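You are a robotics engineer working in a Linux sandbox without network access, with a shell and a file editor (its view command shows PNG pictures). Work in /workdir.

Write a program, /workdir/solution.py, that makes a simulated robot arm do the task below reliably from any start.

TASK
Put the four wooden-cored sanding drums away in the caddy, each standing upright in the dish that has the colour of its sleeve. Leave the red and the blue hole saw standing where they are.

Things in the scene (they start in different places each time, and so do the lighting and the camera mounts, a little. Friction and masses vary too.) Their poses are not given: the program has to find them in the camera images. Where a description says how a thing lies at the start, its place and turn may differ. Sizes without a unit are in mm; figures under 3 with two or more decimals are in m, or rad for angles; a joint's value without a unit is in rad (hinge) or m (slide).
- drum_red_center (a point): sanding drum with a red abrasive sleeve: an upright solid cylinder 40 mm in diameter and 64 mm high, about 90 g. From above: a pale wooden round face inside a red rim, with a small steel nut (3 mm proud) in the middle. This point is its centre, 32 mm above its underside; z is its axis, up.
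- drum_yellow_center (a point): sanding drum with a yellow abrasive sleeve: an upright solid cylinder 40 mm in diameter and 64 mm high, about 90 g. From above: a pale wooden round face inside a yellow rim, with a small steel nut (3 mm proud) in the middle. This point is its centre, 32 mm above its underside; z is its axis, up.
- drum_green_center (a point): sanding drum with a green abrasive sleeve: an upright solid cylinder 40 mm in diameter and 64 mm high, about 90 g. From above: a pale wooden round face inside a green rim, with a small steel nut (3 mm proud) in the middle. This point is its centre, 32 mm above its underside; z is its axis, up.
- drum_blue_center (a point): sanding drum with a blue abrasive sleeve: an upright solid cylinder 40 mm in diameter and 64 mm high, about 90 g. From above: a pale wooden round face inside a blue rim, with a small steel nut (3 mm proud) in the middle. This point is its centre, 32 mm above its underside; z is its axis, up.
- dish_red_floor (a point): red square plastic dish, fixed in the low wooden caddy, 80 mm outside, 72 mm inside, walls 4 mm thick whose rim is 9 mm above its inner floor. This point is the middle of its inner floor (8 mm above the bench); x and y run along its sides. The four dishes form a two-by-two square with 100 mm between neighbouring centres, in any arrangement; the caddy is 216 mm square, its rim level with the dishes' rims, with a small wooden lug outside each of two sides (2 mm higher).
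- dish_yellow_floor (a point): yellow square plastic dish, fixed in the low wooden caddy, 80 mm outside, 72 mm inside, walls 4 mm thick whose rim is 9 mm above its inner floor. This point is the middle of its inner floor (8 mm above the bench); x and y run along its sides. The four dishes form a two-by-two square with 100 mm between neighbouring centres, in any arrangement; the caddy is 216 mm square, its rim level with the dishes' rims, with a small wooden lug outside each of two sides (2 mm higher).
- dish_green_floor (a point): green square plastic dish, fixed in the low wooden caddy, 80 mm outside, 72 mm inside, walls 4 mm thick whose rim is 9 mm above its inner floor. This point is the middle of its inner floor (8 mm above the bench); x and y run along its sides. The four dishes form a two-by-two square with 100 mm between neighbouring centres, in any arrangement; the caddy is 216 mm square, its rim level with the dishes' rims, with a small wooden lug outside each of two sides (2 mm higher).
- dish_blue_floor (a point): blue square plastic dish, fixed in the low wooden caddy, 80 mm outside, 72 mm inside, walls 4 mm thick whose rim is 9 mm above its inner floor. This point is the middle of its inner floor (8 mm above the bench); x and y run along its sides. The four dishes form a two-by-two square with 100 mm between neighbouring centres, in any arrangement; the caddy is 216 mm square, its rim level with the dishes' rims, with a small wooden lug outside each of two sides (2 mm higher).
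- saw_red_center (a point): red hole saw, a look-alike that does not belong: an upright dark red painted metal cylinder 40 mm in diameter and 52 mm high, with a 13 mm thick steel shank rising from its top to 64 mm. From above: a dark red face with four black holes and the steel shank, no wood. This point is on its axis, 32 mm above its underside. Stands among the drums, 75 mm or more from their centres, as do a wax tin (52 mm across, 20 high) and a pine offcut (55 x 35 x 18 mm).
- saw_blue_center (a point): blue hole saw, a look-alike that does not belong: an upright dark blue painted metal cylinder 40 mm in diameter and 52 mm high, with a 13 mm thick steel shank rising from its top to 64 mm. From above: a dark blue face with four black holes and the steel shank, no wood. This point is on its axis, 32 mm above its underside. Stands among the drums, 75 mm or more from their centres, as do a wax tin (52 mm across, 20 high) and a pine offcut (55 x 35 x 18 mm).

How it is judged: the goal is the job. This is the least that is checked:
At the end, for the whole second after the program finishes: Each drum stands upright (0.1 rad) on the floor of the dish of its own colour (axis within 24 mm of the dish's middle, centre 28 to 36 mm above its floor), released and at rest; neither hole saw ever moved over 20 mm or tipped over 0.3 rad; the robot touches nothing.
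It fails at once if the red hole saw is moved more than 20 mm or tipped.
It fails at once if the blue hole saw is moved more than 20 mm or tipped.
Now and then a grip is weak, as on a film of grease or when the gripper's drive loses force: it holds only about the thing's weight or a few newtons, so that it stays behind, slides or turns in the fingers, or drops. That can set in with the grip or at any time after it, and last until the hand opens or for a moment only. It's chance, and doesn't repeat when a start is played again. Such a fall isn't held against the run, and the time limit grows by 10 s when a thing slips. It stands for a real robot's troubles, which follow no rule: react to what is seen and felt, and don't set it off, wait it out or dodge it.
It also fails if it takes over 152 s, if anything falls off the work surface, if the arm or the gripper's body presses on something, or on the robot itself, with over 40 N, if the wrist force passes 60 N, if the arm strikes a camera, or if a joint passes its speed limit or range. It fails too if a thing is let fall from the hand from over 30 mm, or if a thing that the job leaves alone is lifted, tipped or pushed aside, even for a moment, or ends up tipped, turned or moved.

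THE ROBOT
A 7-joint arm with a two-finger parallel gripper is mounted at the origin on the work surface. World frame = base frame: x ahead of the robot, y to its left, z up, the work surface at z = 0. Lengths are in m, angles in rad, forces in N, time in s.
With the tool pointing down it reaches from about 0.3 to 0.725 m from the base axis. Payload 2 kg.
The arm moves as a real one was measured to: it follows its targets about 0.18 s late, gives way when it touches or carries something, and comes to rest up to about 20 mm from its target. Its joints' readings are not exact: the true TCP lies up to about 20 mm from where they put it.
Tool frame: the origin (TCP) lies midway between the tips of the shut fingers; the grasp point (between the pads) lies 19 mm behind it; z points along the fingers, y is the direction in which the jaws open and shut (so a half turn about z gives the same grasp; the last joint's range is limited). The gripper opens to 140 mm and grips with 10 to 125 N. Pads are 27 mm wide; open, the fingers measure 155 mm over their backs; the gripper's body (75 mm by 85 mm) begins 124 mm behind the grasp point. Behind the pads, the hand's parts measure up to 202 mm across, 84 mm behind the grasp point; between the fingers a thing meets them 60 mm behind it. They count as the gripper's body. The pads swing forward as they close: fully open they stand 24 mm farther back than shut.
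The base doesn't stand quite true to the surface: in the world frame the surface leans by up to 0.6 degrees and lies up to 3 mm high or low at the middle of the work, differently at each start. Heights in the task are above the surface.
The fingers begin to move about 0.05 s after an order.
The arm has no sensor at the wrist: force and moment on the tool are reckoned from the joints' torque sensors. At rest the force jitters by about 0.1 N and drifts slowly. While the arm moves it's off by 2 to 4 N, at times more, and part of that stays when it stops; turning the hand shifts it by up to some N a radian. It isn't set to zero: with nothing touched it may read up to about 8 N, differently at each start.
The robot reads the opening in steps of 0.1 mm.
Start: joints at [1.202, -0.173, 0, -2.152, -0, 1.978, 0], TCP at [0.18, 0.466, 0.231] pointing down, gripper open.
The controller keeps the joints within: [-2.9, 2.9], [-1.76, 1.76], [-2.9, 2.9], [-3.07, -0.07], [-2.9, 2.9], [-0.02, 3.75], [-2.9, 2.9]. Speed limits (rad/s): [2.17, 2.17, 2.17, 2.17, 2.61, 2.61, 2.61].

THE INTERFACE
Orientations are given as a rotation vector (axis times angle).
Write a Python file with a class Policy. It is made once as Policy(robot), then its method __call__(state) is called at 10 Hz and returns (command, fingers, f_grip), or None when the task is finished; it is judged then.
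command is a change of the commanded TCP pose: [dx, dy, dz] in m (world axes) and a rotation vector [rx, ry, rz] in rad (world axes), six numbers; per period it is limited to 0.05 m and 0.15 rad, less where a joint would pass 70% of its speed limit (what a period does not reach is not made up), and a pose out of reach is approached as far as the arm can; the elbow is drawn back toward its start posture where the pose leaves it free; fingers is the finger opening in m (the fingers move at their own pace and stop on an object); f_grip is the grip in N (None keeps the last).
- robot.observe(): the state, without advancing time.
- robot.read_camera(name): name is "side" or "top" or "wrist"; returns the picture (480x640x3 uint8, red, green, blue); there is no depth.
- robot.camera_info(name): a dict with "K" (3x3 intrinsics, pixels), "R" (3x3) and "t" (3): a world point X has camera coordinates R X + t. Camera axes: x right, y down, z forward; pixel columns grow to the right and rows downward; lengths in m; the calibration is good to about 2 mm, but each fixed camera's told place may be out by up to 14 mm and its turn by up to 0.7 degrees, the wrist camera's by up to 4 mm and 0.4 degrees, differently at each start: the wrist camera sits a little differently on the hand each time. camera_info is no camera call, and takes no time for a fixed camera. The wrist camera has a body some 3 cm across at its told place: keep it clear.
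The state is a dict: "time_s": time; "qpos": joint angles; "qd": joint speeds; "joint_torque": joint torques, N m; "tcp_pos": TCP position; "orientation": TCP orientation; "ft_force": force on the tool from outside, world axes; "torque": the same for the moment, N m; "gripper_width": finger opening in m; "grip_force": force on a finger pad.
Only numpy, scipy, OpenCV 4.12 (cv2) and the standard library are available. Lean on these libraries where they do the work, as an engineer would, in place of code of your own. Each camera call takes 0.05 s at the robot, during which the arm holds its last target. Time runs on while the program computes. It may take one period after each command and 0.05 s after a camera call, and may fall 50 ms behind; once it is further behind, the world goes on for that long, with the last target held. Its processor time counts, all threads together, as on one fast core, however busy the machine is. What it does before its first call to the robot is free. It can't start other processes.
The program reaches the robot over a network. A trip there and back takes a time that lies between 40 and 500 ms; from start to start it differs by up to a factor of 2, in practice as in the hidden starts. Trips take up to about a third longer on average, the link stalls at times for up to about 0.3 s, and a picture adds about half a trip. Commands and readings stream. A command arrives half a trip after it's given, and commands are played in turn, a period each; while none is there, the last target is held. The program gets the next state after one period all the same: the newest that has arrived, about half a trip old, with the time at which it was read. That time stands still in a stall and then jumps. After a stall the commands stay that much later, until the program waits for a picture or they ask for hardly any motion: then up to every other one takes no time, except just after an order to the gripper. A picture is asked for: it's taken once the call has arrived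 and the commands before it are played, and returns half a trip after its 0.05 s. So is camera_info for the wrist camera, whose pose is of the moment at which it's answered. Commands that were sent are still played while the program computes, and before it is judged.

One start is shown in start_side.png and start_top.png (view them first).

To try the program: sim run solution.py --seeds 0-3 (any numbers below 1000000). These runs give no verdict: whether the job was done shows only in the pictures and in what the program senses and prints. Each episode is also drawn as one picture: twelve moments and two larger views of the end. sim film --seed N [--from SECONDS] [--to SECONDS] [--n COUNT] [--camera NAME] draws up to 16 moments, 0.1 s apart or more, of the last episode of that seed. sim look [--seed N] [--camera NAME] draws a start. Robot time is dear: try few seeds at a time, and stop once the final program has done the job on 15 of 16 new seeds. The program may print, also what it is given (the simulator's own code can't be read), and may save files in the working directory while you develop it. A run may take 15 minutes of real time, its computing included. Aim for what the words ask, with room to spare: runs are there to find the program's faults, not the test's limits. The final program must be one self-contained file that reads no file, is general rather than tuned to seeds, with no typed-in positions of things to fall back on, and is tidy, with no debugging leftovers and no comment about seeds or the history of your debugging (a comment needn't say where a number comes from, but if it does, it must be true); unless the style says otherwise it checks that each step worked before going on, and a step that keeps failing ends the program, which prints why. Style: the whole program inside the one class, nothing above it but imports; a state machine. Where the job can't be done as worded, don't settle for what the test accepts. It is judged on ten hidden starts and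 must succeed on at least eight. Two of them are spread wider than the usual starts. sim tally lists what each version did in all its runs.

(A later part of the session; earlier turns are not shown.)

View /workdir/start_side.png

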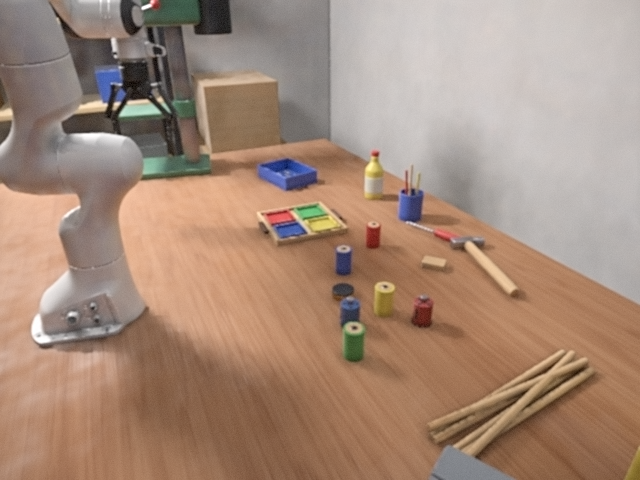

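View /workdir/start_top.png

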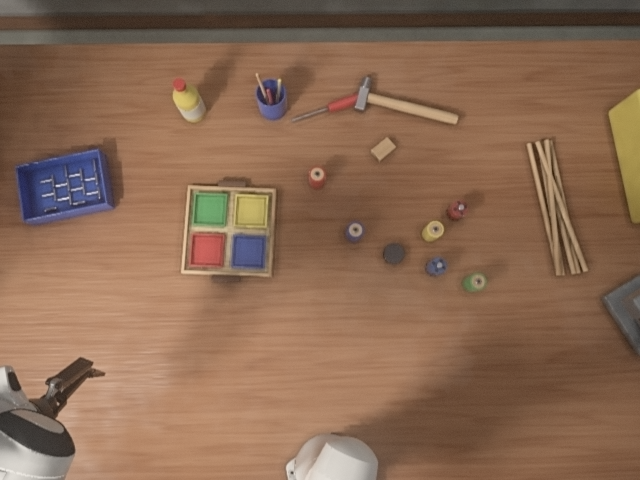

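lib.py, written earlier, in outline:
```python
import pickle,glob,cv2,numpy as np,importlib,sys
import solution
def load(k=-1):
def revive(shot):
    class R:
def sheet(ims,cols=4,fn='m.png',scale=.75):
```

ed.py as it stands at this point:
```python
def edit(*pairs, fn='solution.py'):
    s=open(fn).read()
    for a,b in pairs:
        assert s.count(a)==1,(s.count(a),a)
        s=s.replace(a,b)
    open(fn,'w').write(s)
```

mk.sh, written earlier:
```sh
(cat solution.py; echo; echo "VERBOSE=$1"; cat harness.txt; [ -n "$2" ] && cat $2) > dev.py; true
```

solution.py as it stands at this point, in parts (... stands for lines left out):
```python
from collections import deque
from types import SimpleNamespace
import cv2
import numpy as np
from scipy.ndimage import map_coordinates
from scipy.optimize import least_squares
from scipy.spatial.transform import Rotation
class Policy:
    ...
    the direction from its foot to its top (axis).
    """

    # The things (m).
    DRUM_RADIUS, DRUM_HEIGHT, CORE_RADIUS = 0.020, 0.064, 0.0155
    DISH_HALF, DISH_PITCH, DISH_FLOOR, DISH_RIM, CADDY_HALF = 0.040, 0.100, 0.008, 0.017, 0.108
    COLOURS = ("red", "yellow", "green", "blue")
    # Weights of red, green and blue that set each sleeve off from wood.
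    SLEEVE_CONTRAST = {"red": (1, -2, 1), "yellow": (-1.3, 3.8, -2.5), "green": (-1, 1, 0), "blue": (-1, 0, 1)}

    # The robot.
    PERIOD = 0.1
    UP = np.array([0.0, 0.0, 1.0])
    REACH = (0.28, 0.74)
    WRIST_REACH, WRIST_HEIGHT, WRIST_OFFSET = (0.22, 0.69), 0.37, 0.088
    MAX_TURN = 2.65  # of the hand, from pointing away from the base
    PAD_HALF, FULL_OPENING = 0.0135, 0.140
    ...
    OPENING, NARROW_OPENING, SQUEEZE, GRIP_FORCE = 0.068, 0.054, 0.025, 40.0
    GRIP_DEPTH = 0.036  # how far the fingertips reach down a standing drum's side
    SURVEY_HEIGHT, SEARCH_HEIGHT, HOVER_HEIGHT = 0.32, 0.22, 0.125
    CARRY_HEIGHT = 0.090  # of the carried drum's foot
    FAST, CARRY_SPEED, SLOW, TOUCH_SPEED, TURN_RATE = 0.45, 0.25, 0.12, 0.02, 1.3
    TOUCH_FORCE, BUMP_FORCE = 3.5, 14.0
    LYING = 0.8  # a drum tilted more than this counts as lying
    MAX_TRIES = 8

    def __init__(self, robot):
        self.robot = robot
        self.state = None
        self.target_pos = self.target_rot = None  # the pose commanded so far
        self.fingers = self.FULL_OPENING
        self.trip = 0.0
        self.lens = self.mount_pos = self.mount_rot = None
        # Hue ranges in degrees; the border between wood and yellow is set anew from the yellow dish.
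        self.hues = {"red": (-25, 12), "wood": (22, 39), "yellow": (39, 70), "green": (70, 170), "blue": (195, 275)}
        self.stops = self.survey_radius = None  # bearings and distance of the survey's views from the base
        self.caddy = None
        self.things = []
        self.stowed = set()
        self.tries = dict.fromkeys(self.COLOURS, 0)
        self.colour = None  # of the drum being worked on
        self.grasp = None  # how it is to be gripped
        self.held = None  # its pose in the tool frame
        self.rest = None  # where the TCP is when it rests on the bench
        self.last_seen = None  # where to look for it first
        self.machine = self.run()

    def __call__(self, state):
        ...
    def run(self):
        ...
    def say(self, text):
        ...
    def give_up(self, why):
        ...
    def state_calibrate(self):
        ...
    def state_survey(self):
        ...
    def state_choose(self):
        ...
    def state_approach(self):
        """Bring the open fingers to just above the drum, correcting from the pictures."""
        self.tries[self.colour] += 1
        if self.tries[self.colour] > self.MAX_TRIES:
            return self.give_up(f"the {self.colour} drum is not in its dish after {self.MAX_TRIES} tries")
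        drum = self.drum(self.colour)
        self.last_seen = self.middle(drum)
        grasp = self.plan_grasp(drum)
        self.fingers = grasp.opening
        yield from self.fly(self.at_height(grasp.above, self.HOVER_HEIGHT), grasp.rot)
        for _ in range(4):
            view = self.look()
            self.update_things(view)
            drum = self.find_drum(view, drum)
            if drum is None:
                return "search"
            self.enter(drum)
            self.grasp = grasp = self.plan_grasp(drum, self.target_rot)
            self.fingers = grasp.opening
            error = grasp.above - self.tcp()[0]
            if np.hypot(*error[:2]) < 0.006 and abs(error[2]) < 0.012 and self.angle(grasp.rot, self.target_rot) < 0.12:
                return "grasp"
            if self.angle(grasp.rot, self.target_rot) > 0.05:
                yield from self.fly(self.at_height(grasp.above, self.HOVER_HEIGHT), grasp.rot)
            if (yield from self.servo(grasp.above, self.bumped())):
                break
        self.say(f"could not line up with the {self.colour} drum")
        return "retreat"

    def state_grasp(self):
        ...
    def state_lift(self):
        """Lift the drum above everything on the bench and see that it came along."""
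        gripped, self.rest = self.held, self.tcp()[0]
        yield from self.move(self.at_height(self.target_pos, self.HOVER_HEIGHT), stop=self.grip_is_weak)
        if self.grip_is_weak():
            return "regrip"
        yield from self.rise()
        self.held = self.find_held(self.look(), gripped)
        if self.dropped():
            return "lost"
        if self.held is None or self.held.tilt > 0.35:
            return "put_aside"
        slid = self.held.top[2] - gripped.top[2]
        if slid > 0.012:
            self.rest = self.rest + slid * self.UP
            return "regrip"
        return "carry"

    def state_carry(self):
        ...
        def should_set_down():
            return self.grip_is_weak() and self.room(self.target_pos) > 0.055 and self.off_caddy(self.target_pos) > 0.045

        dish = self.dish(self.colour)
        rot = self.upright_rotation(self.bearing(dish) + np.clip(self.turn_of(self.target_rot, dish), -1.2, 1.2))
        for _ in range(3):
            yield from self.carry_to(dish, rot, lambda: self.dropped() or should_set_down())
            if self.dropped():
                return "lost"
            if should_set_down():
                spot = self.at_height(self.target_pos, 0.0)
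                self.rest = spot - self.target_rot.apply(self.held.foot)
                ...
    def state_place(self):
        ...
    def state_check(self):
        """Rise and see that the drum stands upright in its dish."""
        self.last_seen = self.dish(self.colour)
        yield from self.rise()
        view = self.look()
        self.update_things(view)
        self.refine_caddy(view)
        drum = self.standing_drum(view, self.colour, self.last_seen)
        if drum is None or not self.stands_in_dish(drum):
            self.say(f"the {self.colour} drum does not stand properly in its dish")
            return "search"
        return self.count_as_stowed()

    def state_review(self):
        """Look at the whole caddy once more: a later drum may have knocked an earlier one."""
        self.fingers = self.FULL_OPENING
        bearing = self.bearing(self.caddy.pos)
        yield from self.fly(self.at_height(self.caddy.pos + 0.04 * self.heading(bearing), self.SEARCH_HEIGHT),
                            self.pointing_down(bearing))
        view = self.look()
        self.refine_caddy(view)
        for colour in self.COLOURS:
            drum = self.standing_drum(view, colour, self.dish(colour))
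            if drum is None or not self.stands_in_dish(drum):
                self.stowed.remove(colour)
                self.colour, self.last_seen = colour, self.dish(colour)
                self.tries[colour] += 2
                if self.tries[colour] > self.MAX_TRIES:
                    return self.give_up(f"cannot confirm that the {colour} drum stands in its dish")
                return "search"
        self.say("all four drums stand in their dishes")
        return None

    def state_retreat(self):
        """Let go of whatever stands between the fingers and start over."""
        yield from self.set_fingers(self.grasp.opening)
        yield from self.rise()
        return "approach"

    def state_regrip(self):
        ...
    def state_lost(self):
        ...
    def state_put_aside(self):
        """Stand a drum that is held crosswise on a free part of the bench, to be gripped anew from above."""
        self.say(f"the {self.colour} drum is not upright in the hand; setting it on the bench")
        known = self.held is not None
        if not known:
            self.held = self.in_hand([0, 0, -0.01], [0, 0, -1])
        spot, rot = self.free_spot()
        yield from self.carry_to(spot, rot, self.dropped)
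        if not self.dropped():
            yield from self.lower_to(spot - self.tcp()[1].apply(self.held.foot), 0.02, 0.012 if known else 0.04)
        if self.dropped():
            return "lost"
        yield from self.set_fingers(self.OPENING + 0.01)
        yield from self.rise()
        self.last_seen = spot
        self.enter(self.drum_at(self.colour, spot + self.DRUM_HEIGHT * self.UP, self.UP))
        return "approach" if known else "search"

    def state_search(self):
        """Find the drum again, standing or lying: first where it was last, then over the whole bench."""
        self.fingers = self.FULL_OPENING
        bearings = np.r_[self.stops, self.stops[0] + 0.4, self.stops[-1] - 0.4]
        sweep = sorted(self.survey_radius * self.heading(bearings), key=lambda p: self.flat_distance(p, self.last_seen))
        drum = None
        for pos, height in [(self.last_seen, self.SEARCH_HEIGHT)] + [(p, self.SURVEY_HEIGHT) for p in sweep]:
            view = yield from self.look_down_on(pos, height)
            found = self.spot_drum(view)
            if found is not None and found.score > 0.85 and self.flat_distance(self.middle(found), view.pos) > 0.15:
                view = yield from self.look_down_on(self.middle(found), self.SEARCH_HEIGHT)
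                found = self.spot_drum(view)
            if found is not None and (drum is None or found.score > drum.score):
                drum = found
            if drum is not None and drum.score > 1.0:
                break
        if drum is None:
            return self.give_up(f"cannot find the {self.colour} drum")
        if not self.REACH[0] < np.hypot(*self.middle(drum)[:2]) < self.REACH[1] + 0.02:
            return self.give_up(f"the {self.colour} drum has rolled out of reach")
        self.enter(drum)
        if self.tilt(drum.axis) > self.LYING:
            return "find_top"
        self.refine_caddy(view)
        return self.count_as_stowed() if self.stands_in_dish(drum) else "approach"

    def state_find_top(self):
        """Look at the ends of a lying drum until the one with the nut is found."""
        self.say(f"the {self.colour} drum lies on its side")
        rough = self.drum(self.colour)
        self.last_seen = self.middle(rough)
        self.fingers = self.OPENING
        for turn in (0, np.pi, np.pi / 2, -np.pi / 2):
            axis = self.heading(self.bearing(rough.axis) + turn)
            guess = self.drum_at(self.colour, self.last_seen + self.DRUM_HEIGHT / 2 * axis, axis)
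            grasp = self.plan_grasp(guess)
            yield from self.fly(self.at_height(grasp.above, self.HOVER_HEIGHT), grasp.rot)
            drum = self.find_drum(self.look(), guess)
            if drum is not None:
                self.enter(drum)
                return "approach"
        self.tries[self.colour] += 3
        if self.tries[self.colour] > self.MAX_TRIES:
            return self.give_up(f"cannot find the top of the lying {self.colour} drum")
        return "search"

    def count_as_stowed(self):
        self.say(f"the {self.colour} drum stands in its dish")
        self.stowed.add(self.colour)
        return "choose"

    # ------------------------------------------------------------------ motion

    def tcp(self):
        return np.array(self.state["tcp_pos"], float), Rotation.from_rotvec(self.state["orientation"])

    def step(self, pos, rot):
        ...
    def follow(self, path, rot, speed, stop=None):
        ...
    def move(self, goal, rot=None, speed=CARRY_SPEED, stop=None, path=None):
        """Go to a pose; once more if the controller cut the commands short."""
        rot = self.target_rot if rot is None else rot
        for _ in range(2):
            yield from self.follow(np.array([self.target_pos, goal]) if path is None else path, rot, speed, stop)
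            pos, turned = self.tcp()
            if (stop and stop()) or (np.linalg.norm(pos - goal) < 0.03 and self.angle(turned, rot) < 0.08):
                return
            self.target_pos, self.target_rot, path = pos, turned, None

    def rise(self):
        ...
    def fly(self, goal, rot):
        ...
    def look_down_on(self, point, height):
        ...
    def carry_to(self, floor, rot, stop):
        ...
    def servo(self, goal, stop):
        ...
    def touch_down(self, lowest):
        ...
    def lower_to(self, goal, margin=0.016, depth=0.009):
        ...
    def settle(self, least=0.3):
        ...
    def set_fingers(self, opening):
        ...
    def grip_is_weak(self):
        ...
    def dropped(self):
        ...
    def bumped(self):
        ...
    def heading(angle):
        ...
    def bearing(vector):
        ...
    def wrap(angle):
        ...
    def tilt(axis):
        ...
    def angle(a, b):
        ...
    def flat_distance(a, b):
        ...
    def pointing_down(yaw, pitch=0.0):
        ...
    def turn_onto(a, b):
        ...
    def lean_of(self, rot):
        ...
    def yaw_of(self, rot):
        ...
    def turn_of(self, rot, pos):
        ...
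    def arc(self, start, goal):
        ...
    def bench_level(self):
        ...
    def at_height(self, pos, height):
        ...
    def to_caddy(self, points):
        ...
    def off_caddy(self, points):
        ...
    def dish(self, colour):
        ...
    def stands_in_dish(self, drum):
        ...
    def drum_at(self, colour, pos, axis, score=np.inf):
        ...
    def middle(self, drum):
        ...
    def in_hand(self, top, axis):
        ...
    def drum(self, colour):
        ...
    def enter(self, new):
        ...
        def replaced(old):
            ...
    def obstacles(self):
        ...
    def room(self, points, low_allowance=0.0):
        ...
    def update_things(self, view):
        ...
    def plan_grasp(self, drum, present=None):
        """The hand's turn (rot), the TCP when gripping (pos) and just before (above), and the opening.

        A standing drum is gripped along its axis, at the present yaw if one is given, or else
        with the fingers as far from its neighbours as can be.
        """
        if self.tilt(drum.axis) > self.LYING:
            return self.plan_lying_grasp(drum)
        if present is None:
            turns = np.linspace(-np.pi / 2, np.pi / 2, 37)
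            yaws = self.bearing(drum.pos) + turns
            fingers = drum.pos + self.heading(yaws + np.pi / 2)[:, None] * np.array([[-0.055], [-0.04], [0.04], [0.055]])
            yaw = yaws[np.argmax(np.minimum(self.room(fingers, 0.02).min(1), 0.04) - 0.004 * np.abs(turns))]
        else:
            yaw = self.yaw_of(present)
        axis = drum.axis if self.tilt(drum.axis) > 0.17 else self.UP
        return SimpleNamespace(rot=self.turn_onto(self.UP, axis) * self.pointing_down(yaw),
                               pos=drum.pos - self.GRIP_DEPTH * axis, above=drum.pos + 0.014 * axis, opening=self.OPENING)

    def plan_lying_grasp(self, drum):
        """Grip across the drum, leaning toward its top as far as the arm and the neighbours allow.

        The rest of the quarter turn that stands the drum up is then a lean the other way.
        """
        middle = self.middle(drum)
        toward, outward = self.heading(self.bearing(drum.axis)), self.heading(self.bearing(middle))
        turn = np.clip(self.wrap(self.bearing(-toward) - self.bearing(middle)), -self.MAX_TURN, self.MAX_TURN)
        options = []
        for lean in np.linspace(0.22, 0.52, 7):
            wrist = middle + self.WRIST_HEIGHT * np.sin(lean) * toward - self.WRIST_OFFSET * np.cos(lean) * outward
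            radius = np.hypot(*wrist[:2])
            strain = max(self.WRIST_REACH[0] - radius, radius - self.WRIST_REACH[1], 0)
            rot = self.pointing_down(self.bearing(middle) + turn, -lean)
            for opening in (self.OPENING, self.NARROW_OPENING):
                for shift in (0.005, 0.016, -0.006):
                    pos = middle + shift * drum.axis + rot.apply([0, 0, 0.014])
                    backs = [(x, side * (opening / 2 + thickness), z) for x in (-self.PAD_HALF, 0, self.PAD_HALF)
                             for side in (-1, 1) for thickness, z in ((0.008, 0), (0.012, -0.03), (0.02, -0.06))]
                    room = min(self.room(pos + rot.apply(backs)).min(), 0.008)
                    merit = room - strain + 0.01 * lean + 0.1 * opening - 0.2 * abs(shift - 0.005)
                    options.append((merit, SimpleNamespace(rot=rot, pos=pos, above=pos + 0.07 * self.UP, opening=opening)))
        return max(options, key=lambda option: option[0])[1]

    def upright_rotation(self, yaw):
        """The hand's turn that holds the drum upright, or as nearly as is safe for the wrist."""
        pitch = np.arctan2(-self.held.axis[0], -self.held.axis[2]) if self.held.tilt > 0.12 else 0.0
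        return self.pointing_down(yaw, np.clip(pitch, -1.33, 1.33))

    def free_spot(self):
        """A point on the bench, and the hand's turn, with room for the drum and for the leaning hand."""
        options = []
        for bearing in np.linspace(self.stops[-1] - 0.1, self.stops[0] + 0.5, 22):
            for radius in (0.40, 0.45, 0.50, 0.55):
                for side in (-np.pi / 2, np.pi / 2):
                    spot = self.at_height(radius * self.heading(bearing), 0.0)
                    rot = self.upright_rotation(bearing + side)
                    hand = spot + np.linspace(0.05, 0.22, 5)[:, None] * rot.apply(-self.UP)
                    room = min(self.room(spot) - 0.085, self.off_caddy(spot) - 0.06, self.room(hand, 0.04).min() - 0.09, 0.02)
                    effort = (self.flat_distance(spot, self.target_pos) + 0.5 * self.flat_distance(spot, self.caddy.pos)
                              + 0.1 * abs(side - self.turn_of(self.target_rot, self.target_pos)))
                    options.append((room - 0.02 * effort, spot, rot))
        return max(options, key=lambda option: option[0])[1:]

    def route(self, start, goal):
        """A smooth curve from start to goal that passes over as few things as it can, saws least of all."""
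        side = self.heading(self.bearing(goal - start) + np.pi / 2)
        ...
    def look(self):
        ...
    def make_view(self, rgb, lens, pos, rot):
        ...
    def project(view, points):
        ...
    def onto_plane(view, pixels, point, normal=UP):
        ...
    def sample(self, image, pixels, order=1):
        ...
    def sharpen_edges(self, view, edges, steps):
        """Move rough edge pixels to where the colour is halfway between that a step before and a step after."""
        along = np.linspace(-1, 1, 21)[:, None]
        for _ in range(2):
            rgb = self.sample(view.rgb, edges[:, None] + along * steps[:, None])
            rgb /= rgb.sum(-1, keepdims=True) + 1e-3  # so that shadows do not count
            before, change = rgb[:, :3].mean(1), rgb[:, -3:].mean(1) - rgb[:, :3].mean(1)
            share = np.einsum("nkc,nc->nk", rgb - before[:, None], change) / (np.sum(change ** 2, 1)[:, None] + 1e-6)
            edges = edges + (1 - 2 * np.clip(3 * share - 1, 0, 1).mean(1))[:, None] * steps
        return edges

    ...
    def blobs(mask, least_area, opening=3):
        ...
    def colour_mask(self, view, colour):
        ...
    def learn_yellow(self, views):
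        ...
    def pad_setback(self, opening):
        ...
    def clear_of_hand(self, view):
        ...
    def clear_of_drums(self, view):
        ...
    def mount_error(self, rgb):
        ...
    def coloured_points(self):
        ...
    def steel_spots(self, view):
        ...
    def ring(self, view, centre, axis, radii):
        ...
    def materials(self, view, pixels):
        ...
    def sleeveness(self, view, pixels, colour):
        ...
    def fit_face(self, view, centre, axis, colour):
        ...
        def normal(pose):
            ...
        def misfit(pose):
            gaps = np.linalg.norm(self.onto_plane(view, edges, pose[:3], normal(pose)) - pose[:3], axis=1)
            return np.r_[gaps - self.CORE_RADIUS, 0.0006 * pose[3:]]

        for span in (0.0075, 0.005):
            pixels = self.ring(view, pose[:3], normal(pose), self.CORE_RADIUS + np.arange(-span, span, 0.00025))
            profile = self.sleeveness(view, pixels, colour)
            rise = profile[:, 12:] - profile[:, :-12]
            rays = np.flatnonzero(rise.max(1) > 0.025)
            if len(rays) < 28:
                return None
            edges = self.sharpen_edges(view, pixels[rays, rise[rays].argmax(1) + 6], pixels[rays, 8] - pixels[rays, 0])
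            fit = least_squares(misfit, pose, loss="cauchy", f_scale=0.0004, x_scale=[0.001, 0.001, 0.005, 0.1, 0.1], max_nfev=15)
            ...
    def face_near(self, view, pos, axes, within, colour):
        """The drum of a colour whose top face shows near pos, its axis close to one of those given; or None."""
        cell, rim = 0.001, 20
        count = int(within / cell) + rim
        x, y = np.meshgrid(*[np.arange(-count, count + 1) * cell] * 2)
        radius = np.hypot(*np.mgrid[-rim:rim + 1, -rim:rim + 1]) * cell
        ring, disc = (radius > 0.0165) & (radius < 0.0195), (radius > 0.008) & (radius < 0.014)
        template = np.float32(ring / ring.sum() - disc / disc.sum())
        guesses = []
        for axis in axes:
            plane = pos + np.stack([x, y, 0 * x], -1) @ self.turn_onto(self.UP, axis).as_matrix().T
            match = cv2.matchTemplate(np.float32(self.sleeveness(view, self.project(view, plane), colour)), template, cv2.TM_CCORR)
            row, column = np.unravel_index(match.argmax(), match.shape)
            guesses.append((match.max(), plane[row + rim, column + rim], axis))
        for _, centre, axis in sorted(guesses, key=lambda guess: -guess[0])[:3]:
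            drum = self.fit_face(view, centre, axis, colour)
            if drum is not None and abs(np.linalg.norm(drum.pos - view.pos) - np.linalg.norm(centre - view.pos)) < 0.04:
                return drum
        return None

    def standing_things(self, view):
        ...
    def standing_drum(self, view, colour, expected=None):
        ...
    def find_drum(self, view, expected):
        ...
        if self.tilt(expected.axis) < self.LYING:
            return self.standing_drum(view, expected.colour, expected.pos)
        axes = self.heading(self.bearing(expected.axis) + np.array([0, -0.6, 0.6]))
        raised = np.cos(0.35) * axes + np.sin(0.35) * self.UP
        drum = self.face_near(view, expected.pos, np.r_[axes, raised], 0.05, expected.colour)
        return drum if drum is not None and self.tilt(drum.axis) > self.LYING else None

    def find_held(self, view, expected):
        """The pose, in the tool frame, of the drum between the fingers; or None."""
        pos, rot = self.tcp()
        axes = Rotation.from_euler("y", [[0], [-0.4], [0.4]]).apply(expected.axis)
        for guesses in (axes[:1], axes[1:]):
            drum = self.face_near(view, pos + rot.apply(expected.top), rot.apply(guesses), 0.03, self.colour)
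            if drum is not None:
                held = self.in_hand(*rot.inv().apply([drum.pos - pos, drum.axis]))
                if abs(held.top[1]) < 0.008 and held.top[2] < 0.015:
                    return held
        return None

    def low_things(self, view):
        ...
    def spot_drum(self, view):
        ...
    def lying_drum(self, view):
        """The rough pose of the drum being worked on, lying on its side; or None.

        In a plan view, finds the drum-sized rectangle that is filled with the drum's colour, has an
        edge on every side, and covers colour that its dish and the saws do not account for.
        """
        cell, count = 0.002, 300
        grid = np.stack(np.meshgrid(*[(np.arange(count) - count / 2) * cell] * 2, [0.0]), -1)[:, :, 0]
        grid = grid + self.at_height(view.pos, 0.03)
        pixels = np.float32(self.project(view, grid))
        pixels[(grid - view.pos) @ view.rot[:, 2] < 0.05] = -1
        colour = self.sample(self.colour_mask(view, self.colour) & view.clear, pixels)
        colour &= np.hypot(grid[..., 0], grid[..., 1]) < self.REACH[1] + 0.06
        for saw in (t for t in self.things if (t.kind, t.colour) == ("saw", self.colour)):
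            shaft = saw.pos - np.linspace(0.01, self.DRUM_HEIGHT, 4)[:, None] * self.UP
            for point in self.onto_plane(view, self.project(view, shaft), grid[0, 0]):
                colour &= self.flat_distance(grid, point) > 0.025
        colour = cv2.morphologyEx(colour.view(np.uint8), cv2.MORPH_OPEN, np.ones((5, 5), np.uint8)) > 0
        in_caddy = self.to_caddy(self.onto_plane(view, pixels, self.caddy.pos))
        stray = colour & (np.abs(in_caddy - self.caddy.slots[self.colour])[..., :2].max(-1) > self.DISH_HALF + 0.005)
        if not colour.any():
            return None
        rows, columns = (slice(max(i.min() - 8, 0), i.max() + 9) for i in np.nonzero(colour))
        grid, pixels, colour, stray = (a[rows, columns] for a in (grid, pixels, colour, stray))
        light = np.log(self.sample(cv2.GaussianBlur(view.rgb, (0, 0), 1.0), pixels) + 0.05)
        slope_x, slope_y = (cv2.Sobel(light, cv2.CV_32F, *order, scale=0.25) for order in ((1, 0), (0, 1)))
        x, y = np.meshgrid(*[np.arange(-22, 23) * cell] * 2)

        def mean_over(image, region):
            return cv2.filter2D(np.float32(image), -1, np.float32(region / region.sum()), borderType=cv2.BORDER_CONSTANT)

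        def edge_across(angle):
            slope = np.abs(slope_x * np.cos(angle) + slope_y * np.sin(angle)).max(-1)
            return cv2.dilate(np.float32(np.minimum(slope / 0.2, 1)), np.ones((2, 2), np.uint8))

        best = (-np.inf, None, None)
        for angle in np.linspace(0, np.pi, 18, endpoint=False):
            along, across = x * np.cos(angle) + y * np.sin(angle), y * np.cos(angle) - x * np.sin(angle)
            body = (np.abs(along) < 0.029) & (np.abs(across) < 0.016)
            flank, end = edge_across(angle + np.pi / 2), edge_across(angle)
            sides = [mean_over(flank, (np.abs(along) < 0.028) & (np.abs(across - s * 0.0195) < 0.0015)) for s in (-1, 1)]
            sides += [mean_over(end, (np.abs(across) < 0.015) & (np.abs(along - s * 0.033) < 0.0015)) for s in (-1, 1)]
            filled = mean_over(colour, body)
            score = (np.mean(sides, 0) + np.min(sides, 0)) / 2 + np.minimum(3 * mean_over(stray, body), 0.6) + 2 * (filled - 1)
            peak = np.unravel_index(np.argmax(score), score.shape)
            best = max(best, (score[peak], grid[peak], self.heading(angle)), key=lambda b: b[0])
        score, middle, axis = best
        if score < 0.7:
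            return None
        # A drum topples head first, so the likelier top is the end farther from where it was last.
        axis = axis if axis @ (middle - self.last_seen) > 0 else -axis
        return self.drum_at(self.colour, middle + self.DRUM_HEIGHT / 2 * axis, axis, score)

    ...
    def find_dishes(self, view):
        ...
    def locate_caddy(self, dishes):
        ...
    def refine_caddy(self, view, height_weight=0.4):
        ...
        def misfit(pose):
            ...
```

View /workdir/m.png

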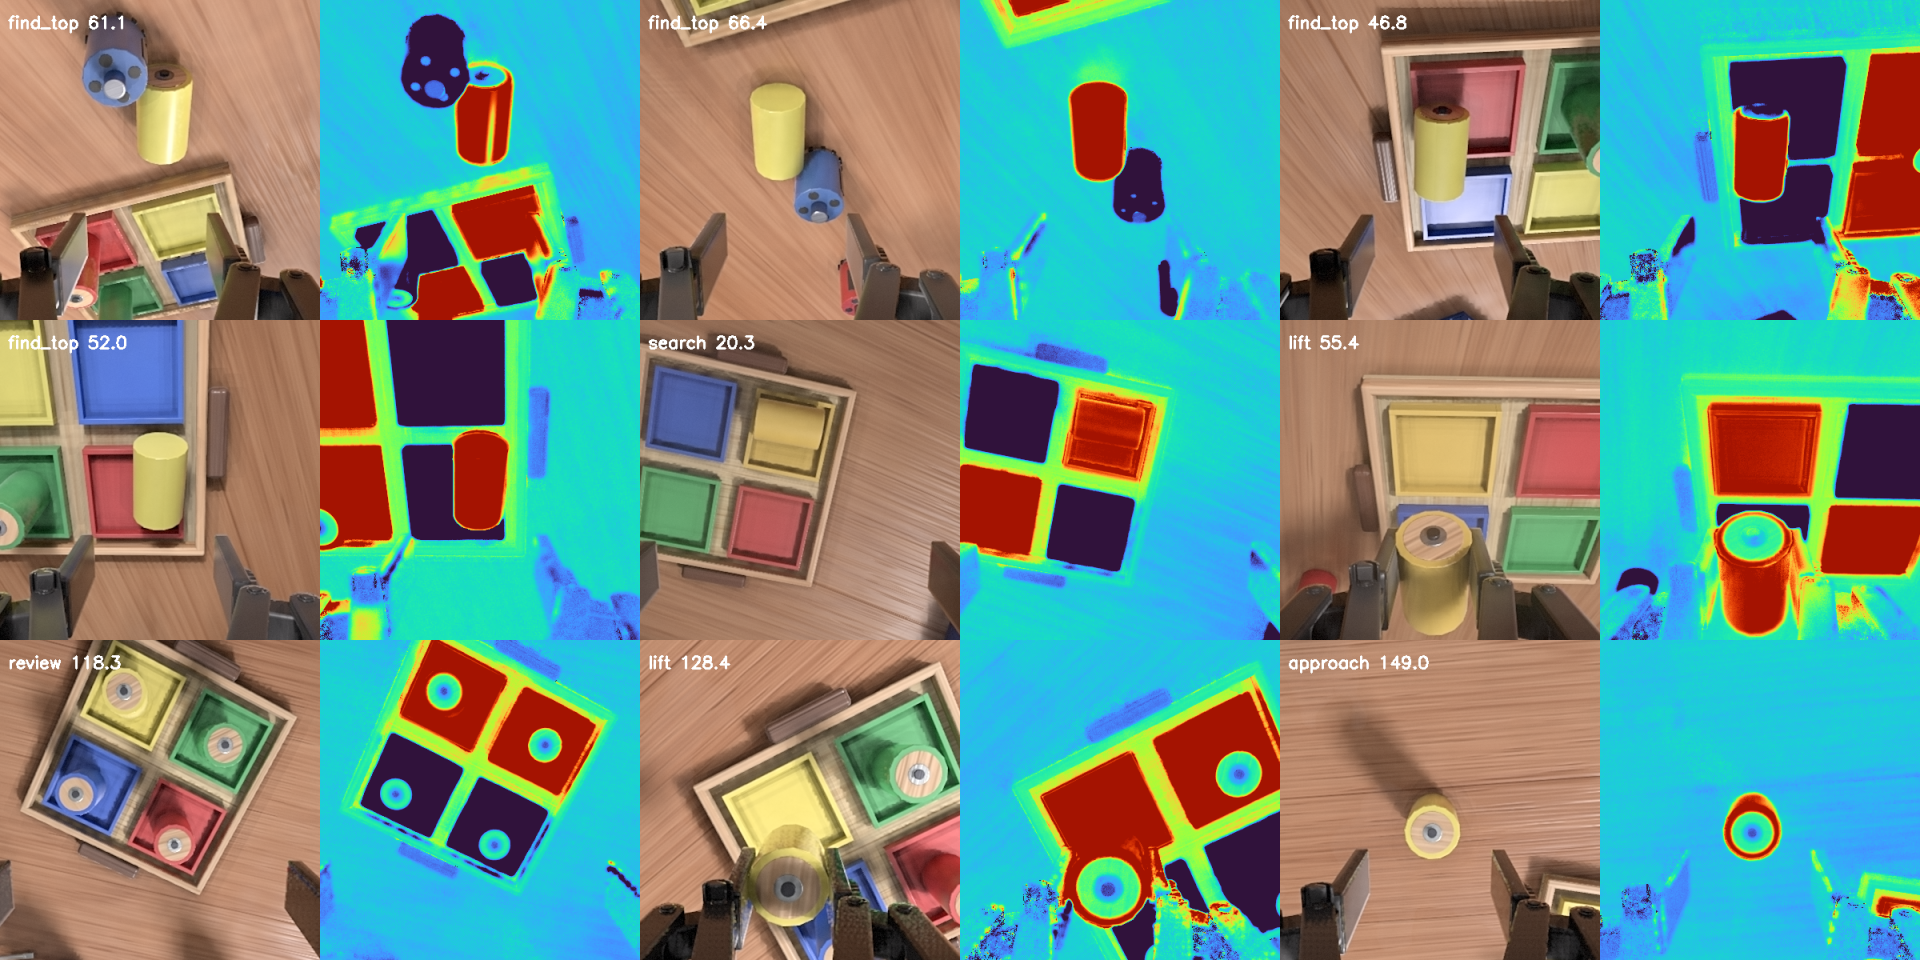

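```bash
cd /workdir; cat > an15.py <<'E'
from lib import *
from multiprocessing import Pool
src0=open('solution.py').read()
line="            edges = self.sharpen_edges(view, pixels[rays, rise[rays].argmax(1) + 6], pixels[rays, 8] - pixels[rays, 0])\n"
V={'now':src0,
'it6':src0.replace("        for _ in range(2):\n            rgb","        for _ in range(6):\n            rgb"),
'it4w':src0.replace("        for _ in range(2):\n            rgb","        for _ in range(4):\n            rgb").replace("pixels[rays, 8] - pixels[rays, 0]","pixels[rays, 11] - pixels[rays, 0]"),
'it4mix':src0.replace("        for _ in range(2):\n            rgb","        for _ in range(4):\n            rgb").replace("pixels[rays, 8] - pixels[rays, 0]","pixels[rays, 10] - pixels[rays, 0]").replace("rgb /= rgb.sum(-1, keepdims=True) + 1e-3","rgb /= (rgb.sum(-1, keepdims=True) + 1e-3)**0.75"),
'it4rgb':src0.replace("        for _ in range(2):\n            rgb","        for _ in range(4):\n            rgb").replace("pixels[rays, 8] - pixels[rays, 0]","pixels[rays, 10] - pixels[rays, 0]").replace("rgb /= rgb.sum(-1, keepdims=True) + 1e-3","rgb /= (rgb.sum(-1, keepdims=True) + 1e-3)**0.4"),
}
def work(name):
    exec(V[name],solution.__dict__); R={}
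    for k in ('0733','0653','0725','0648','0947','0869','1724','2316','2278','2217','2308'):
        log,sh=load(k); a=sh[-1]['attrs']
        for s in sh:
            if s['name'] in('check','review','approach'):
                p,v=revive(s)
                for c in (p.COLOURS if s['name']=='review' else [p.colour]):
                    d=p.standing_drum(v,c)
                    if d: R.setdefault((s['name'],c),[]).append((d.pos[2]-(.064 if s['name']=='approach' else .072)-.008,p.tilt(d.axis)))
    return name+'\n'+'\n'.join('  %-22s n=%2d z %5.1f sd %4.1f min %5.1f  tilt %.3f max %.3f'%(k,len(r),r[:,0].mean()*1e3,r[:,0].std()*1e3,r[:,0].min()*1e3,r[:,1].mean(),r[:,1].max()) for k,r in sorted((k,np.array(r)) for k,r in R.items())) if 0 else name+'\n'+'\n'.join('  %-22s n=%2d z %5.1f sd %4.1f min %5.1f  tilt %.3f max %.3f'%(' '.join(k),len(R[k]),r[:,0].mean()*1e3,r[:,0].std()*1e3,r[:,0].min()*1e3,r[:,1].mean(),r[:,1].max()) for k in sorted(R) for r in [np.array(R[k])])
for o in Pool(4).map(work,list(V),1): print(o)
E
OMP_NUM_THREADS=1 python3 an15.py
```

```text
now
  approach blue          n=22 z   0.9 sd  2.3 min  -3.3  tilt 0.046 max 0.073
  approach green         n=24 z   1.2 sd  2.8 min  -2.9  tilt 0.043 max 0.058
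  approach red           n=23 z   1.8 sd  2.2 min  -1.9  tilt 0.042 max 0.078
  approach yellow        n=35 z  -4.8 sd  3.4 min -13.2  tilt 0.055 max 0.124
  check blue             n= 8 z   2.5 sd  2.2 min  -1.8  tilt 0.048 max 0.068
  check green            n=10 z   4.2 sd  2.9 min  -0.9  tilt 0.040 max 0.056
  check red              n=10 z   4.0 sd  1.9 min   0.6  tilt 0.039 max 0.079
  check yellow           n= 8 z  -4.2 sd  2.5 min  -7.8  tilt 0.044 max 0.089
  review blue            n= 9 z   3.3 sd  4.0 min  -4.1  tilt 0.052 max 0.098
  review green           n= 9 z   7.7 sd  4.5 min   1.1  tilt 0.056 max 0.089
  review red             n= 9 z   4.1 sd  1.3 min   2.3  tilt 0.050 max 0.076
  review yellow          n= 9 z  -7.6 sd  3.3 min -11.6  tilt 0.073 max 0.175
it6
  approach blue          n=22 z   1.0 sd  2.3 min  -3.2  tilt 0.046 max 0.071
  approach green         n=24 z   1.3 sd  2.8 min  -2.9  tilt 0.043 max 0.058
  approach red           n=23 z   1.8 sd  2.2 min  -1.9  tilt 0.042 max 0.079
  approach yellow        n=35 z  -4.4 sd  3.5 min -13.3  tilt 0.057 max 0.133
  check blue             n= 8 z   2.8 sd  2.2 min  -1.5  tilt 0.048 max 0.071
  check green            n=10 z   4.4 sd  2.9 min  -0.7  tilt 0.039 max 0.057
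  check red              n=10 z   4.0 sd  1.9 min   0.6  tilt 0.039 max 0.080
  check yellow           n= 8 z  -4.0 sd  2.6 min  -7.9  tilt 0.043 max 0.091
  review blue            n= 9 z   4.0 sd  4.0 min  -3.2  tilt 0.054 max 0.101
  review green           n= 9 z   8.4 sd  4.7 min   1.7  tilt 0.059 max 0.093
  review red             n= 9 z   4.1 sd  1.3 min   2.3  tilt 0.050 max 0.076
  review yellow          n= 9 z  -7.6 sd  3.4 min -12.3  tilt 0.079 max 0.216
it4w
  approach blue          n=22 z  -0.6 sd  2.3 min  -4.3  tilt 0.047 max 0.067
  approach green         n=24 z  -0.7 sd  2.7 min  -4.4  tilt 0.045 max 0.063
  approach red           n=23 z   1.1 sd  2.2 min  -2.3  tilt 0.045 max 0.081
  approach yellow        n=35 z  -5.0 sd  3.6 min -12.5  tilt 0.056 max 0.096
  check blue             n= 8 z   1.7 sd  2.2 min  -2.5  tilt 0.047 max 0.069
  check green            n=10 z   3.4 sd  2.9 min  -1.6  tilt 0.036 max 0.065
  check red              n=10 z   3.5 sd  1.8 min   0.1  tilt 0.039 max 0.076
  check yellow           n= 8 z  -4.1 sd  2.5 min  -8.3  tilt 0.043 max 0.067
  review blue            n= 9 z   2.0 sd  3.9 min  -5.2  tilt 0.061 max 0.114
  review green           n= 9 z   6.2 sd  3.6 min   0.4  tilt 0.060 max 0.111
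  review red             n= 9 z   3.1 sd  1.2 min   1.7  tilt 0.051 max 0.087
  review yellow          n= 9 z  -7.9 sd  3.1 min -12.6  tilt 0.077 max 0.147
it4mix
  approach blue          n=22 z  -0.6 sd  2.3 min  -4.1  tilt 0.045 max 0.063
  approach green         n=24 z  -0.8 sd  2.7 min  -4.4  tilt 0.041 max 0.054
  approach red           n=23 z   1.0 sd  2.2 min  -2.5  tilt 0.043 max 0.077
  approach yellow        n=35 z  -4.1 sd  3.4 min  -9.6  tilt 0.054 max 0.101
  check blue             n= 8 z   1.3 sd  2.3 min  -3.2  tilt 0.046 max 0.066
  check green            n=10 z   2.3 sd  2.9 min  -3.3  tilt 0.037 max 0.054
  check red              n=10 z   3.2 sd  1.8 min  -0.3  tilt 0.039 max 0.076
  check yellow           n= 8 z  -3.5 sd  2.5 min  -8.0  tilt 0.043 max 0.064
  review blue            n= 9 z   1.1 sd  4.0 min  -6.2  tilt 0.052 max 0.094
  review green           n= 9 z   4.6 sd  4.2 min  -0.8  tilt 0.055 max 0.087
  review red             n= 9 z   2.5 sd  1.3 min   0.8  tilt 0.049 max 0.079
  review yellow          n= 9 z  -7.4 sd  3.3 min -12.6  tilt 0.056 max 0.101
it4rgb
  approach blue          n=22 z  -1.2 sd  2.2 min  -4.7  tilt 0.044 max 0.057
  approach green         n=24 z  -1.7 sd  2.7 min  -5.5  tilt 0.038 max 0.054
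  approach red           n=23 z   0.4 sd  2.2 min  -2.9  tilt 0.041 max 0.080
  approach yellow        n=35 z  -3.4 sd  3.7 min  -8.5  tilt 0.072 max 0.159
  check blue             n= 8 z   0.2 sd  2.4 min  -4.5  tilt 0.045 max 0.060
  check green            n=10 z   0.4 sd  2.9 min  -5.7  tilt 0.035 max 0.053
  check red              n=10 z   2.3 sd  1.9 min  -1.4  tilt 0.038 max 0.079
  check yellow           n= 8 z  -3.1 sd  3.1 min  -8.5  tilt 0.059 max 0.115
  review blue            n= 9 z  -0.7 sd  4.2 min  -8.5  tilt 0.048 max 0.075
  review green           n= 9 z   1.3 sd  3.7 min  -3.7  tilt 0.049 max 0.072
  review red             n= 9 z   1.0 sd  1.7 min  -1.4  tilt 0.052 max 0.071
  review yellow          n= 9 z  -4.4 sd  4.2 min -11.3  tilt 0.105 max 0.213
```

```bash
cd /workdir; python3 - <<'E'
from ed import edit
s=open('solution.py').read()
def between(a,b,new):
    global s
    i=s.index(a); j=s.index(b,i); s=s[:i]+new+s[j:]
between("    def state_find_top(","    def count_as_stowed(",'''    def state_find_top(self):
        """Look slantwise at the ends of a lying drum to find the one with the wooden face."""
        self.say(f"the {self.colour} drum lies on its side")
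        rough = self.drum(self.colour)
        self.last_seen = self.middle(rough)
        self.fingers = self.FULL_OPENING
        ends = []
        for axis in (rough.axis, -rough.axis):
            guess = self.drum_at(self.colour, self.last_seen + self.DRUM_HEIGHT / 2 * axis, axis, rough.score)
            yield from self.fly(*self.end_viewpoint(guess))
            view = self.look()
            drum = self.find_drum(view, guess)
            if drum is not None:
                self.enter(drum)
                return "approach"
            ends.append((self.sleeveness(view, self.ring(view, guess.pos, axis, [0.004, 0.008]), self.colour).mean(), guess))
        if rough.score > self.SURE_SIGHTING:  # take the end less like the sleeve; it is checked once in the hand
            self.enter(min(ends, key=lambda end: end[0])[1])
            return "approach"
        if self.least_score >= self.SURE_SIGHTING:
            return self.give_up(f"cannot make out the {self.colour} drum")
        self.least_score = self.SURE_SIGHTING
        return "search"

''')
between("    def plan_lying_grasp(","    def upright_rotation(",'''    def plan_lying_grasp(self, drum):
        """Grip across the drum, leaning toward its top as far as the arm and the neighbours allow.

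        The rest of the quarter turn that stands the drum up is then a lean the other way.
        """
        middle = self.middle(drum)
        options = []
        for lean in np.linspace(0.0, self.MAX_LEAN, 9):
            rot = self.facing(drum, lean)
            for opening in (self.OPENING, self.NARROW_OPENING):
                backs = rot.apply([(x, side * (opening / 2 + thickness), z) for x in (-self.PAD_HALF, 0, self.PAD_HALF)
                                   for side in (-1, 1) for thickness, z in ((0.008, 0), (0.012, -0.03), (0.02, -0.06))])
                for shift in (0.005, 0.016, -0.005, -0.014):
                    pos = middle + shift * drum.axis + rot.apply([0, 0, 0.014])
                    room = self.room(pos + backs).min()
                    merit = min(room, 0.008) - self.strain(pos, rot) + 0.01 * lean + 0.1 * opening - 0.2 * abs(shift - 0.005)
                    options.append((merit, SimpleNamespace(rot=rot, pos=pos, above=pos + 0.07 * self.UP, opening=opening, room=room)))
        return max(options, key=lambda option: option[0])[1]

    def facing(self, drum, lean):
        """The hand's turn with the jaws across a lying drum and the camera toward its top."""
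        bearing = self.bearing(self.middle(drum))
        turn = np.clip(self.wrap(self.bearing(-drum.axis) - bearing), -self.MAX_TURN, self.MAX_TURN)
        return self.pointing_down(bearing + turn, -lean)

    def strain(self, pos, rot):
        """How far a pose would put the wrist outside its comfortable range."""
        back = rot.apply(-self.UP)
        radius = np.hypot(*(pos + self.WRIST_HEIGHT * back)[:2]) - self.WRIST_OFFSET * back[2]
        return max(self.WRIST_REACH[0] - radius, radius - self.WRIST_REACH[1], 0)

    def end_viewpoint(self, drum):
        """A pose from which the camera sees a lying drum's top as squarely as the arm allows."""
        options = []
        for lean in np.linspace(0.0, self.MAX_LEAN, 5):
            rot = self.facing(drum, lean)
            for distance in np.linspace(0.0, 0.04 + 0.18 * lean, 4):
                pos = self.at_height(self.middle(drum) + distance * drum.axis, self.HOVER_HEIGHT)
                options.append((distance + 0.25 * lean - 20 * self.strain(pos, rot), pos, rot))
        return max(options, key=lambda option: option[0])[1:]

''')
between("    def state_review(","    def state_retreat(",'''    def state_review(self):
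        """Look at the whole caddy once more: a later drum may have knocked an earlier one."""
        self.fingers = self.FULL_OPENING
        view = yield from self.look_down_on(self.caddy.pos, self.SEARCH_HEIGHT)
        self.refine_caddy(view)
        for colour in self.COLOURS:
            drum = self.standing_drum(view, colour, self.dish(colour))
            unmoved = drum is not None and self.flat_distance(self.to_caddy(drum.pos), self.stowed[colour]) < 0.006
            if not unmoved and (drum is None or not self.stands_in_dish(drum)):
                self.say(f"the {colour} drum no longer stands as it did")
                del self.stowed[colour]
                self.colour, self.last_seen = colour, self.dish(colour)
                return "search"
        self.say("all four drums stand in their dishes")
        return None

''')
open('solution.py','w').write(s)
edit(
("        for _ in range(2):\n            rgb","        for _ in range(4):\n            rgb"),
("pixels[rays, 8] - pixels[rays, 0]","pixels[rays, 10] - pixels[rays, 0]"),
("rgb /= rgb.sum(-1, keepdims=True) + 1e-3  # so that shadows do not count","rgb /= (rgb.sum(-1, keepdims=True) + 1e-3) ** 0.75  # so that shadows count for little"),
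('''    # Weights of red, green and blue that set each sleeve off from wood.
''','''    # Weights of red, green and blue that set each sleeve off from wood, and what wood scores with them.
'''),
('''"blue": (-1, 0, 1)}
''','''"blue": (-1, 0, 1)}
    WOOD_CONTRAST = {"red": 0.0, "yellow": 0.06, "green": -0.06, "blue": -0.12}
'''),
('''            match = cv2.matchTemplate(np.float32(self.sleeveness(view, self.project(view, plane), colour)), template, cv2.TM_CCORR)
''','''            plan = np.maximum(self.sleeveness(view, self.project(view, plane), colour), self.WOOD_CONTRAST[colour])
            match = cv2.matchTemplate(np.float32(plan), template, cv2.TM_CCORR)
'''),
("        self.stowed = set()\n","        self.stowed = {}  # where in the caddy each finished drum stands\n"),
("        self.last_seen = None  # where to look for it first\n","        self.last_seen = None  # where to look for it first\n        self.least_score = self.FAIR_SIGHTING  # at which the search for it stops\n"),
("    MAX_TRIES = 8\n","    MAX_LEAN = 0.52  # of the hand when it grips a lying drum\n    FAIR_SIGHTING, SURE_SIGHTING = 0.72, 1.0  # scores of lying_drum\n    MAX_TRIES = 6\n"),
("score < 0.7:","score < self.FAIR_SIGHTING:"),
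("            if drum is not None and drum.score > 1.0:","            if drum is not None and drum.score > self.least_score:"),
("found is not None and found.score > 0.85 and self.flat","found is not None and self.flat"),
('''        if self.tilt(drum.axis) > self.LYING:
            return "find_top"
        self.refine_caddy(view)
        return self.count_as_stowed() if self.stands_in_dish(drum) else "approach"
''','''        return "find_top" if self.tilt(drum.axis) > self.LYING else "approach"
'''),
('''    def count_as_stowed(self):
        self.say(f"the {self.colour} drum stands in its dish")
        self.stowed.add(self.colour)
''','''    def count_as_stowed(self, drum):
        self.say(f"the {self.colour} drum stands in its dish")
        self.stowed[self.colour] = self.to_caddy(drum.pos)
        self.least_score = self.FAIR_SIGHTING
'''),
("        return self.count_as_stowed()\n","        return self.count_as_stowed(drum)\n"),
('''            drum = self.find_drum(view, drum)
            if drum is None:
                return "search"
            self.enter(drum)
''','''            drum = self.find_drum(view, drum) or (drum if self.still_lies(view, drum) else None)
            if drum is None:
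                return "search"
            self.enter(drum)
            if self.flat_distance(drum.pos, self.dish(self.colour)) < self.DISH_HALF:
                self.refine_caddy(view)
                if self.stands_in_dish(drum):
                    return self.count_as_stowed(drum)
'''),
('''            self.fingers = grasp.opening
            error''','''            if grasp.room < -0.008:
                return self.give_up(f"no room for the fingers beside the {self.colour} drum")
            self.fingers = grasp.opening
            error'''),
('''        if present is None:
            turns = np.linspace(-np.pi / 2, np.pi / 2, 37)
            yaws = self.bearing(drum.pos) + turns
            fingers = drum.pos + self.heading(yaws + np.pi / 2)[:, None] * np.array([[-0.055], [-0.04], [0.04], [0.055]])
            yaw = yaws[np.argmax(np.minimum(self.room(fingers, 0.02).min(1), 0.04) - 0.004 * np.abs(turns))]
        else:
            yaw = self.yaw_of(present)
        axis = drum.axis if self.tilt(drum.axis) > 0.17 else self.UP
        return SimpleNamespace(rot=self.turn_onto(self.UP, axis) * self.pointing_down(yaw),
                               pos=drum.pos - self.GRIP_DEPTH * axis, above=drum.pos + 0.014 * axis, opening=self.OPENING)
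''','''        turns = np.linspace(-np.pi / 2, np.pi / 2, 37)
        if present is not None:
            turns = np.r_[self.turn_of(present, drum.pos), turns]
        yaws = self.bearing(drum.pos) + turns
        fingers = drum.pos + self.heading(yaws + np.pi / 2)[:, None] * np.array([[-0.05], [-0.038], [0.038], [0.05]])
        room = self.room(fingers, 0.02).min(1) - self.PAD_HALF
        best = np.argmax(np.minimum(room, 0.03) - 0.004 * np.abs(turns))
        if present is not None and room[0] > min(0.012, room[best] - 0.004):
            best = 0
        axis = drum.axis if self.tilt(drum.axis) > 0.17 else self.UP
        return SimpleNamespace(rot=self.turn_onto(self.UP, axis) * self.pointing_down(yaws[best]), room=room[best],
                               pos=drum.pos - self.GRIP_DEPTH * axis, above=drum.pos + 0.014 * axis, opening=self.OPENING)
'''),
('''        """The hand's turn (rot), the TCP when gripping (pos) and just before (above), and the opening.

        A standing drum is gripped along its axis, at the present yaw if one is given, or else
        with the fingers as far from its neighbours as can be.
''','''        """The hand's turn (rot), the TCP when gripping (pos) and just before (above), the opening
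        and the room left around the fingers.

        A standing drum is gripped along its axis, with the fingers as far from its neighbours as
        can be; the present turn of the hand, if given, is kept when it leaves enough room.
'''),
('''    def find_held(''','''    def still_lies(self, view, drum):
        """Whether a drum was lying and its sleeve still shows all over that place."""
        side = np.cross(self.UP, drum.axis)
        points = self.middle(drum) + np.array([a * drum.axis + b * side for a in (-0.02, 0, 0.01) for b in (-0.011, 0, 0.011)])
        shows = self.sample(self.colour_mask(view, drum.colour), self.project(view, points + 0.012 * self.UP))
        return self.tilt(drum.axis) > self.LYING and shows.mean() > 0.7

    def find_held('''),
('''        if self.dropped():
            return "lost"
        if self.held is None or self.held.tilt > 0.35:
''','''        if self.dropped():
            return "lost"
        if self.held is None and gripped.tilt > self.LYING and np.isinf(self.drum(self.colour).score):
            self.held = gripped  # its face, now seen edge-on, was measured before the grip
        if self.held is None or self.held.tilt > 0.35:
'''),
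("0.02, 0.012 if known else 0.04)","0.02, 0.012 if known else 0.048)"),
('''        """Stand a drum that is held crosswise on a free part of the bench, to be gripped anew from above."""''','''        """Stand a drum that is held crosswise on a free part of the bench, to be gripped anew from above.

        If it is not known how it is held, it is set down as it is.
        """'''),
)
E
cat > an16.py <<'E'
from lib import *
for k in ('1724','2316','2278','2217','2308'):
    log,sh=load(k); o=[]
    for s in sh:
        p,v=revive(s)
        if s['name'] in('lift','place') and p.state['grip_force']>5:
            h=p.find_held(v,p.held); o.append(h and (round(h.top[2]*1e3),round(h.tilt*100)))
        if s['name']=='find_top':
            r=p.drum(p.colour); ax=p.heading(p.yaw_of(p.tcp()[1])+np.pi); g=p.drum_at(p.colour,p.middle(r)+.032*ax,ax)
            d=p.find_drum(v,g); o.append('F%s%.2f'%('+' if d else '-',p.sleeveness(v,p.ring(v,g.pos,ax,[.004,.008]),p.colour).mean()))
    print(k,*o)
E
OMP_NUM_THREADS=1 python3 an16.py;  sh mk.sh 0 drop.txt; sim run dev.py --seeds 9-11 | grep -v "touch:\|in dish True"
```

```text
1724 (-32, 5) F+-0.14 (-25, 102) (-34, 4) (-34, 4) (-34, 5) F+0.15 (-24, 99) (-34, 4) (-34, 4) (-31, 3) (-32, 1) (-34, 7) (-35, 5)
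2316 (-35, 7) F-0.24 F+0.17 (-21, 105) F-0.21 F+0.26 (-26, 105) (-34, 4) (-34, 3) (-34, 5) (-33, 6) (-33, 5) (-33, 6)
2278 (-32, 4) (-32, 4) (-33, 3) (-33, 3) (-34, 7) F+0.16 F-0.28 F-0.06 F-0.28 F-0.07 F-0.28 F-0.04 F-0.27 F-0.28 F-0.04 F-0.23 F-0.28 F-0.01 F-0.26 F-0.04
2217 (-33, 4) (-33, 3) (-36, 7) F-0.05 F-0.28 F-0.06 F--0.08 F-0.28 F-0.10 F--0.10 F-0.06 F-0.12 F-0.28 F-0.06 F--0.04
2308 (-34, 6) (-34, 6) (-34, 2) (-33, 3) (-40, 5) F+0.16 (-29, 104) (-37, 6) (-36, 7) (-34, 4) (-34, 5) (-36, 5) (-36, 5)
seed 9: ran (121.87 s, 1.04 s of it while the program computed)
  peaks (forces smoothed over 0.04 s; joint_speed as a share of its limit): {'wrist_N': 23.84, 'joint_speed': 0.61}
  printed:
    mount err [0.     0.0013 0.004 ] trip 0.17
        yellow 36.2001 ['d', 'd', 'l', 's', 's', 'd', 'd'] level 0.008
    FORCED DROP 17.45
      18.6 s: the yellow drum slipped out of the fingers
        lying (np.float32(0.98566836), array([0.5399, 0.2476, 0.0376]), array([-0.6428,  0.766 ,  0.    ]))
      20.5 s: the yellow drum lies on its side
      33.6 s: the yellow drum is not upright in the hand; setting it on the bench
      63.8 s: the yellow drum stands in its dish
      81.4 s: the red drum stands in its dish
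     100.2 s: the green drum stands in its dish
     118.3 s: the blue drum stands in its dish
     120.4 s: all four drums stand in their dishes
    data/run_1799222795.04.pkl
seed 10: ran (75.93 s, 1.98 s of it while the program computed)
  peaks (forces smoothed over 0.04 s; joint_speed as a share of its limit): {'wrist_N': 5.48, 'joint_speed': 0.47}
  printed:
    mount err [-0.0027 -0.0033  0.001 ] trip 0.09
        yellow 44.07746 ['l', 'd', 's', 'l', 'd', 's', 'l', 'd', 'd', 'l'] level 0.013
      24.6 s: the green drum stands in its dish
      41.3 s: the red drum stands in its dish
    FORCED DROP 52.9167
      54.2 s: the yellow drum slipped out of the fingers
        lying None
        lying None
        lying None
        lying (np.float32(0.97833455), array([0.5387, 0.1802, 0.0363]), array([ 0.9848, -0.1736, -0.    ]))
        lying None
        lying (np.float32(1.1130949), array([0.5279, 0.0961, 0.0363]), array([ 0.9848, -0.1736, -0.    ]))
        lying None
        lying None
        lying None
      74.5 s: giving up: cannot find the yellow drum
    data/run_1799222661.07.pkl
seed 11: stopped at 152.01 s: out of time (152.01 s, 2.08 s of it while the program computed)
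  peaks (forces smoothed over 0.04 s; joint_speed as a share of its limit): {'wrist_N': 7.18, 'joint_speed': 0.7}
  printed:
    mount err [-0.0035  0.0013  0.0018] trip 0.12
        yellow 44.315697 ['l', 'l', 's', 'd', 'd', 's', 'd', 'd', 'l'] level 0.010
      26.1 s: the green drum stands in its dish
      34.4 s: no firm grip on the yellow drum
    FORCED DROP 46.5583
      47.9 s: the yellow drum slipped out of the fingers
        lying (np.float32(1.4939699), array([0.4851, 0.2475, 0.0356]), array([ 0.1736, -0.9848, -0.    ]))
      66.5 s: the yellow drum stands in its dish
      87.6 s: the red drum stands in its dish
     109.0 s: the blue drum stands in its dish
        in dish False [0.0313 0.095  0.0638] tilt 0.054
     111.7 s: the green drum no longer stands as it did
     128.7 s: the green drum stands in its dish
     130.7 s: the yellow drum no longer stands as it did
        lying (np.float32(1.5819371), array([0.5033, 0.26  , 0.0332]), array([ 0.1736, -0.9848, -0.    ]))
     132.1 s: the yellow drum lies on its side
        lying (np.float32(1.511421), array([0.4992, 0.2609, 0.0332]), array([-0.1736,  0.9848,  0.    ]))
     141.6 s: the yellow drum lies on its side
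    data/run_1799222903.16.pkl
seed 9 drawn, picture: /workdir/pics/film_19_9.png
seed 10 drawn, picture: /workdir/pics/film_19_10.png
seed 11 drawn, picture: /workdir/pics/film_19_11.png
3 run
```

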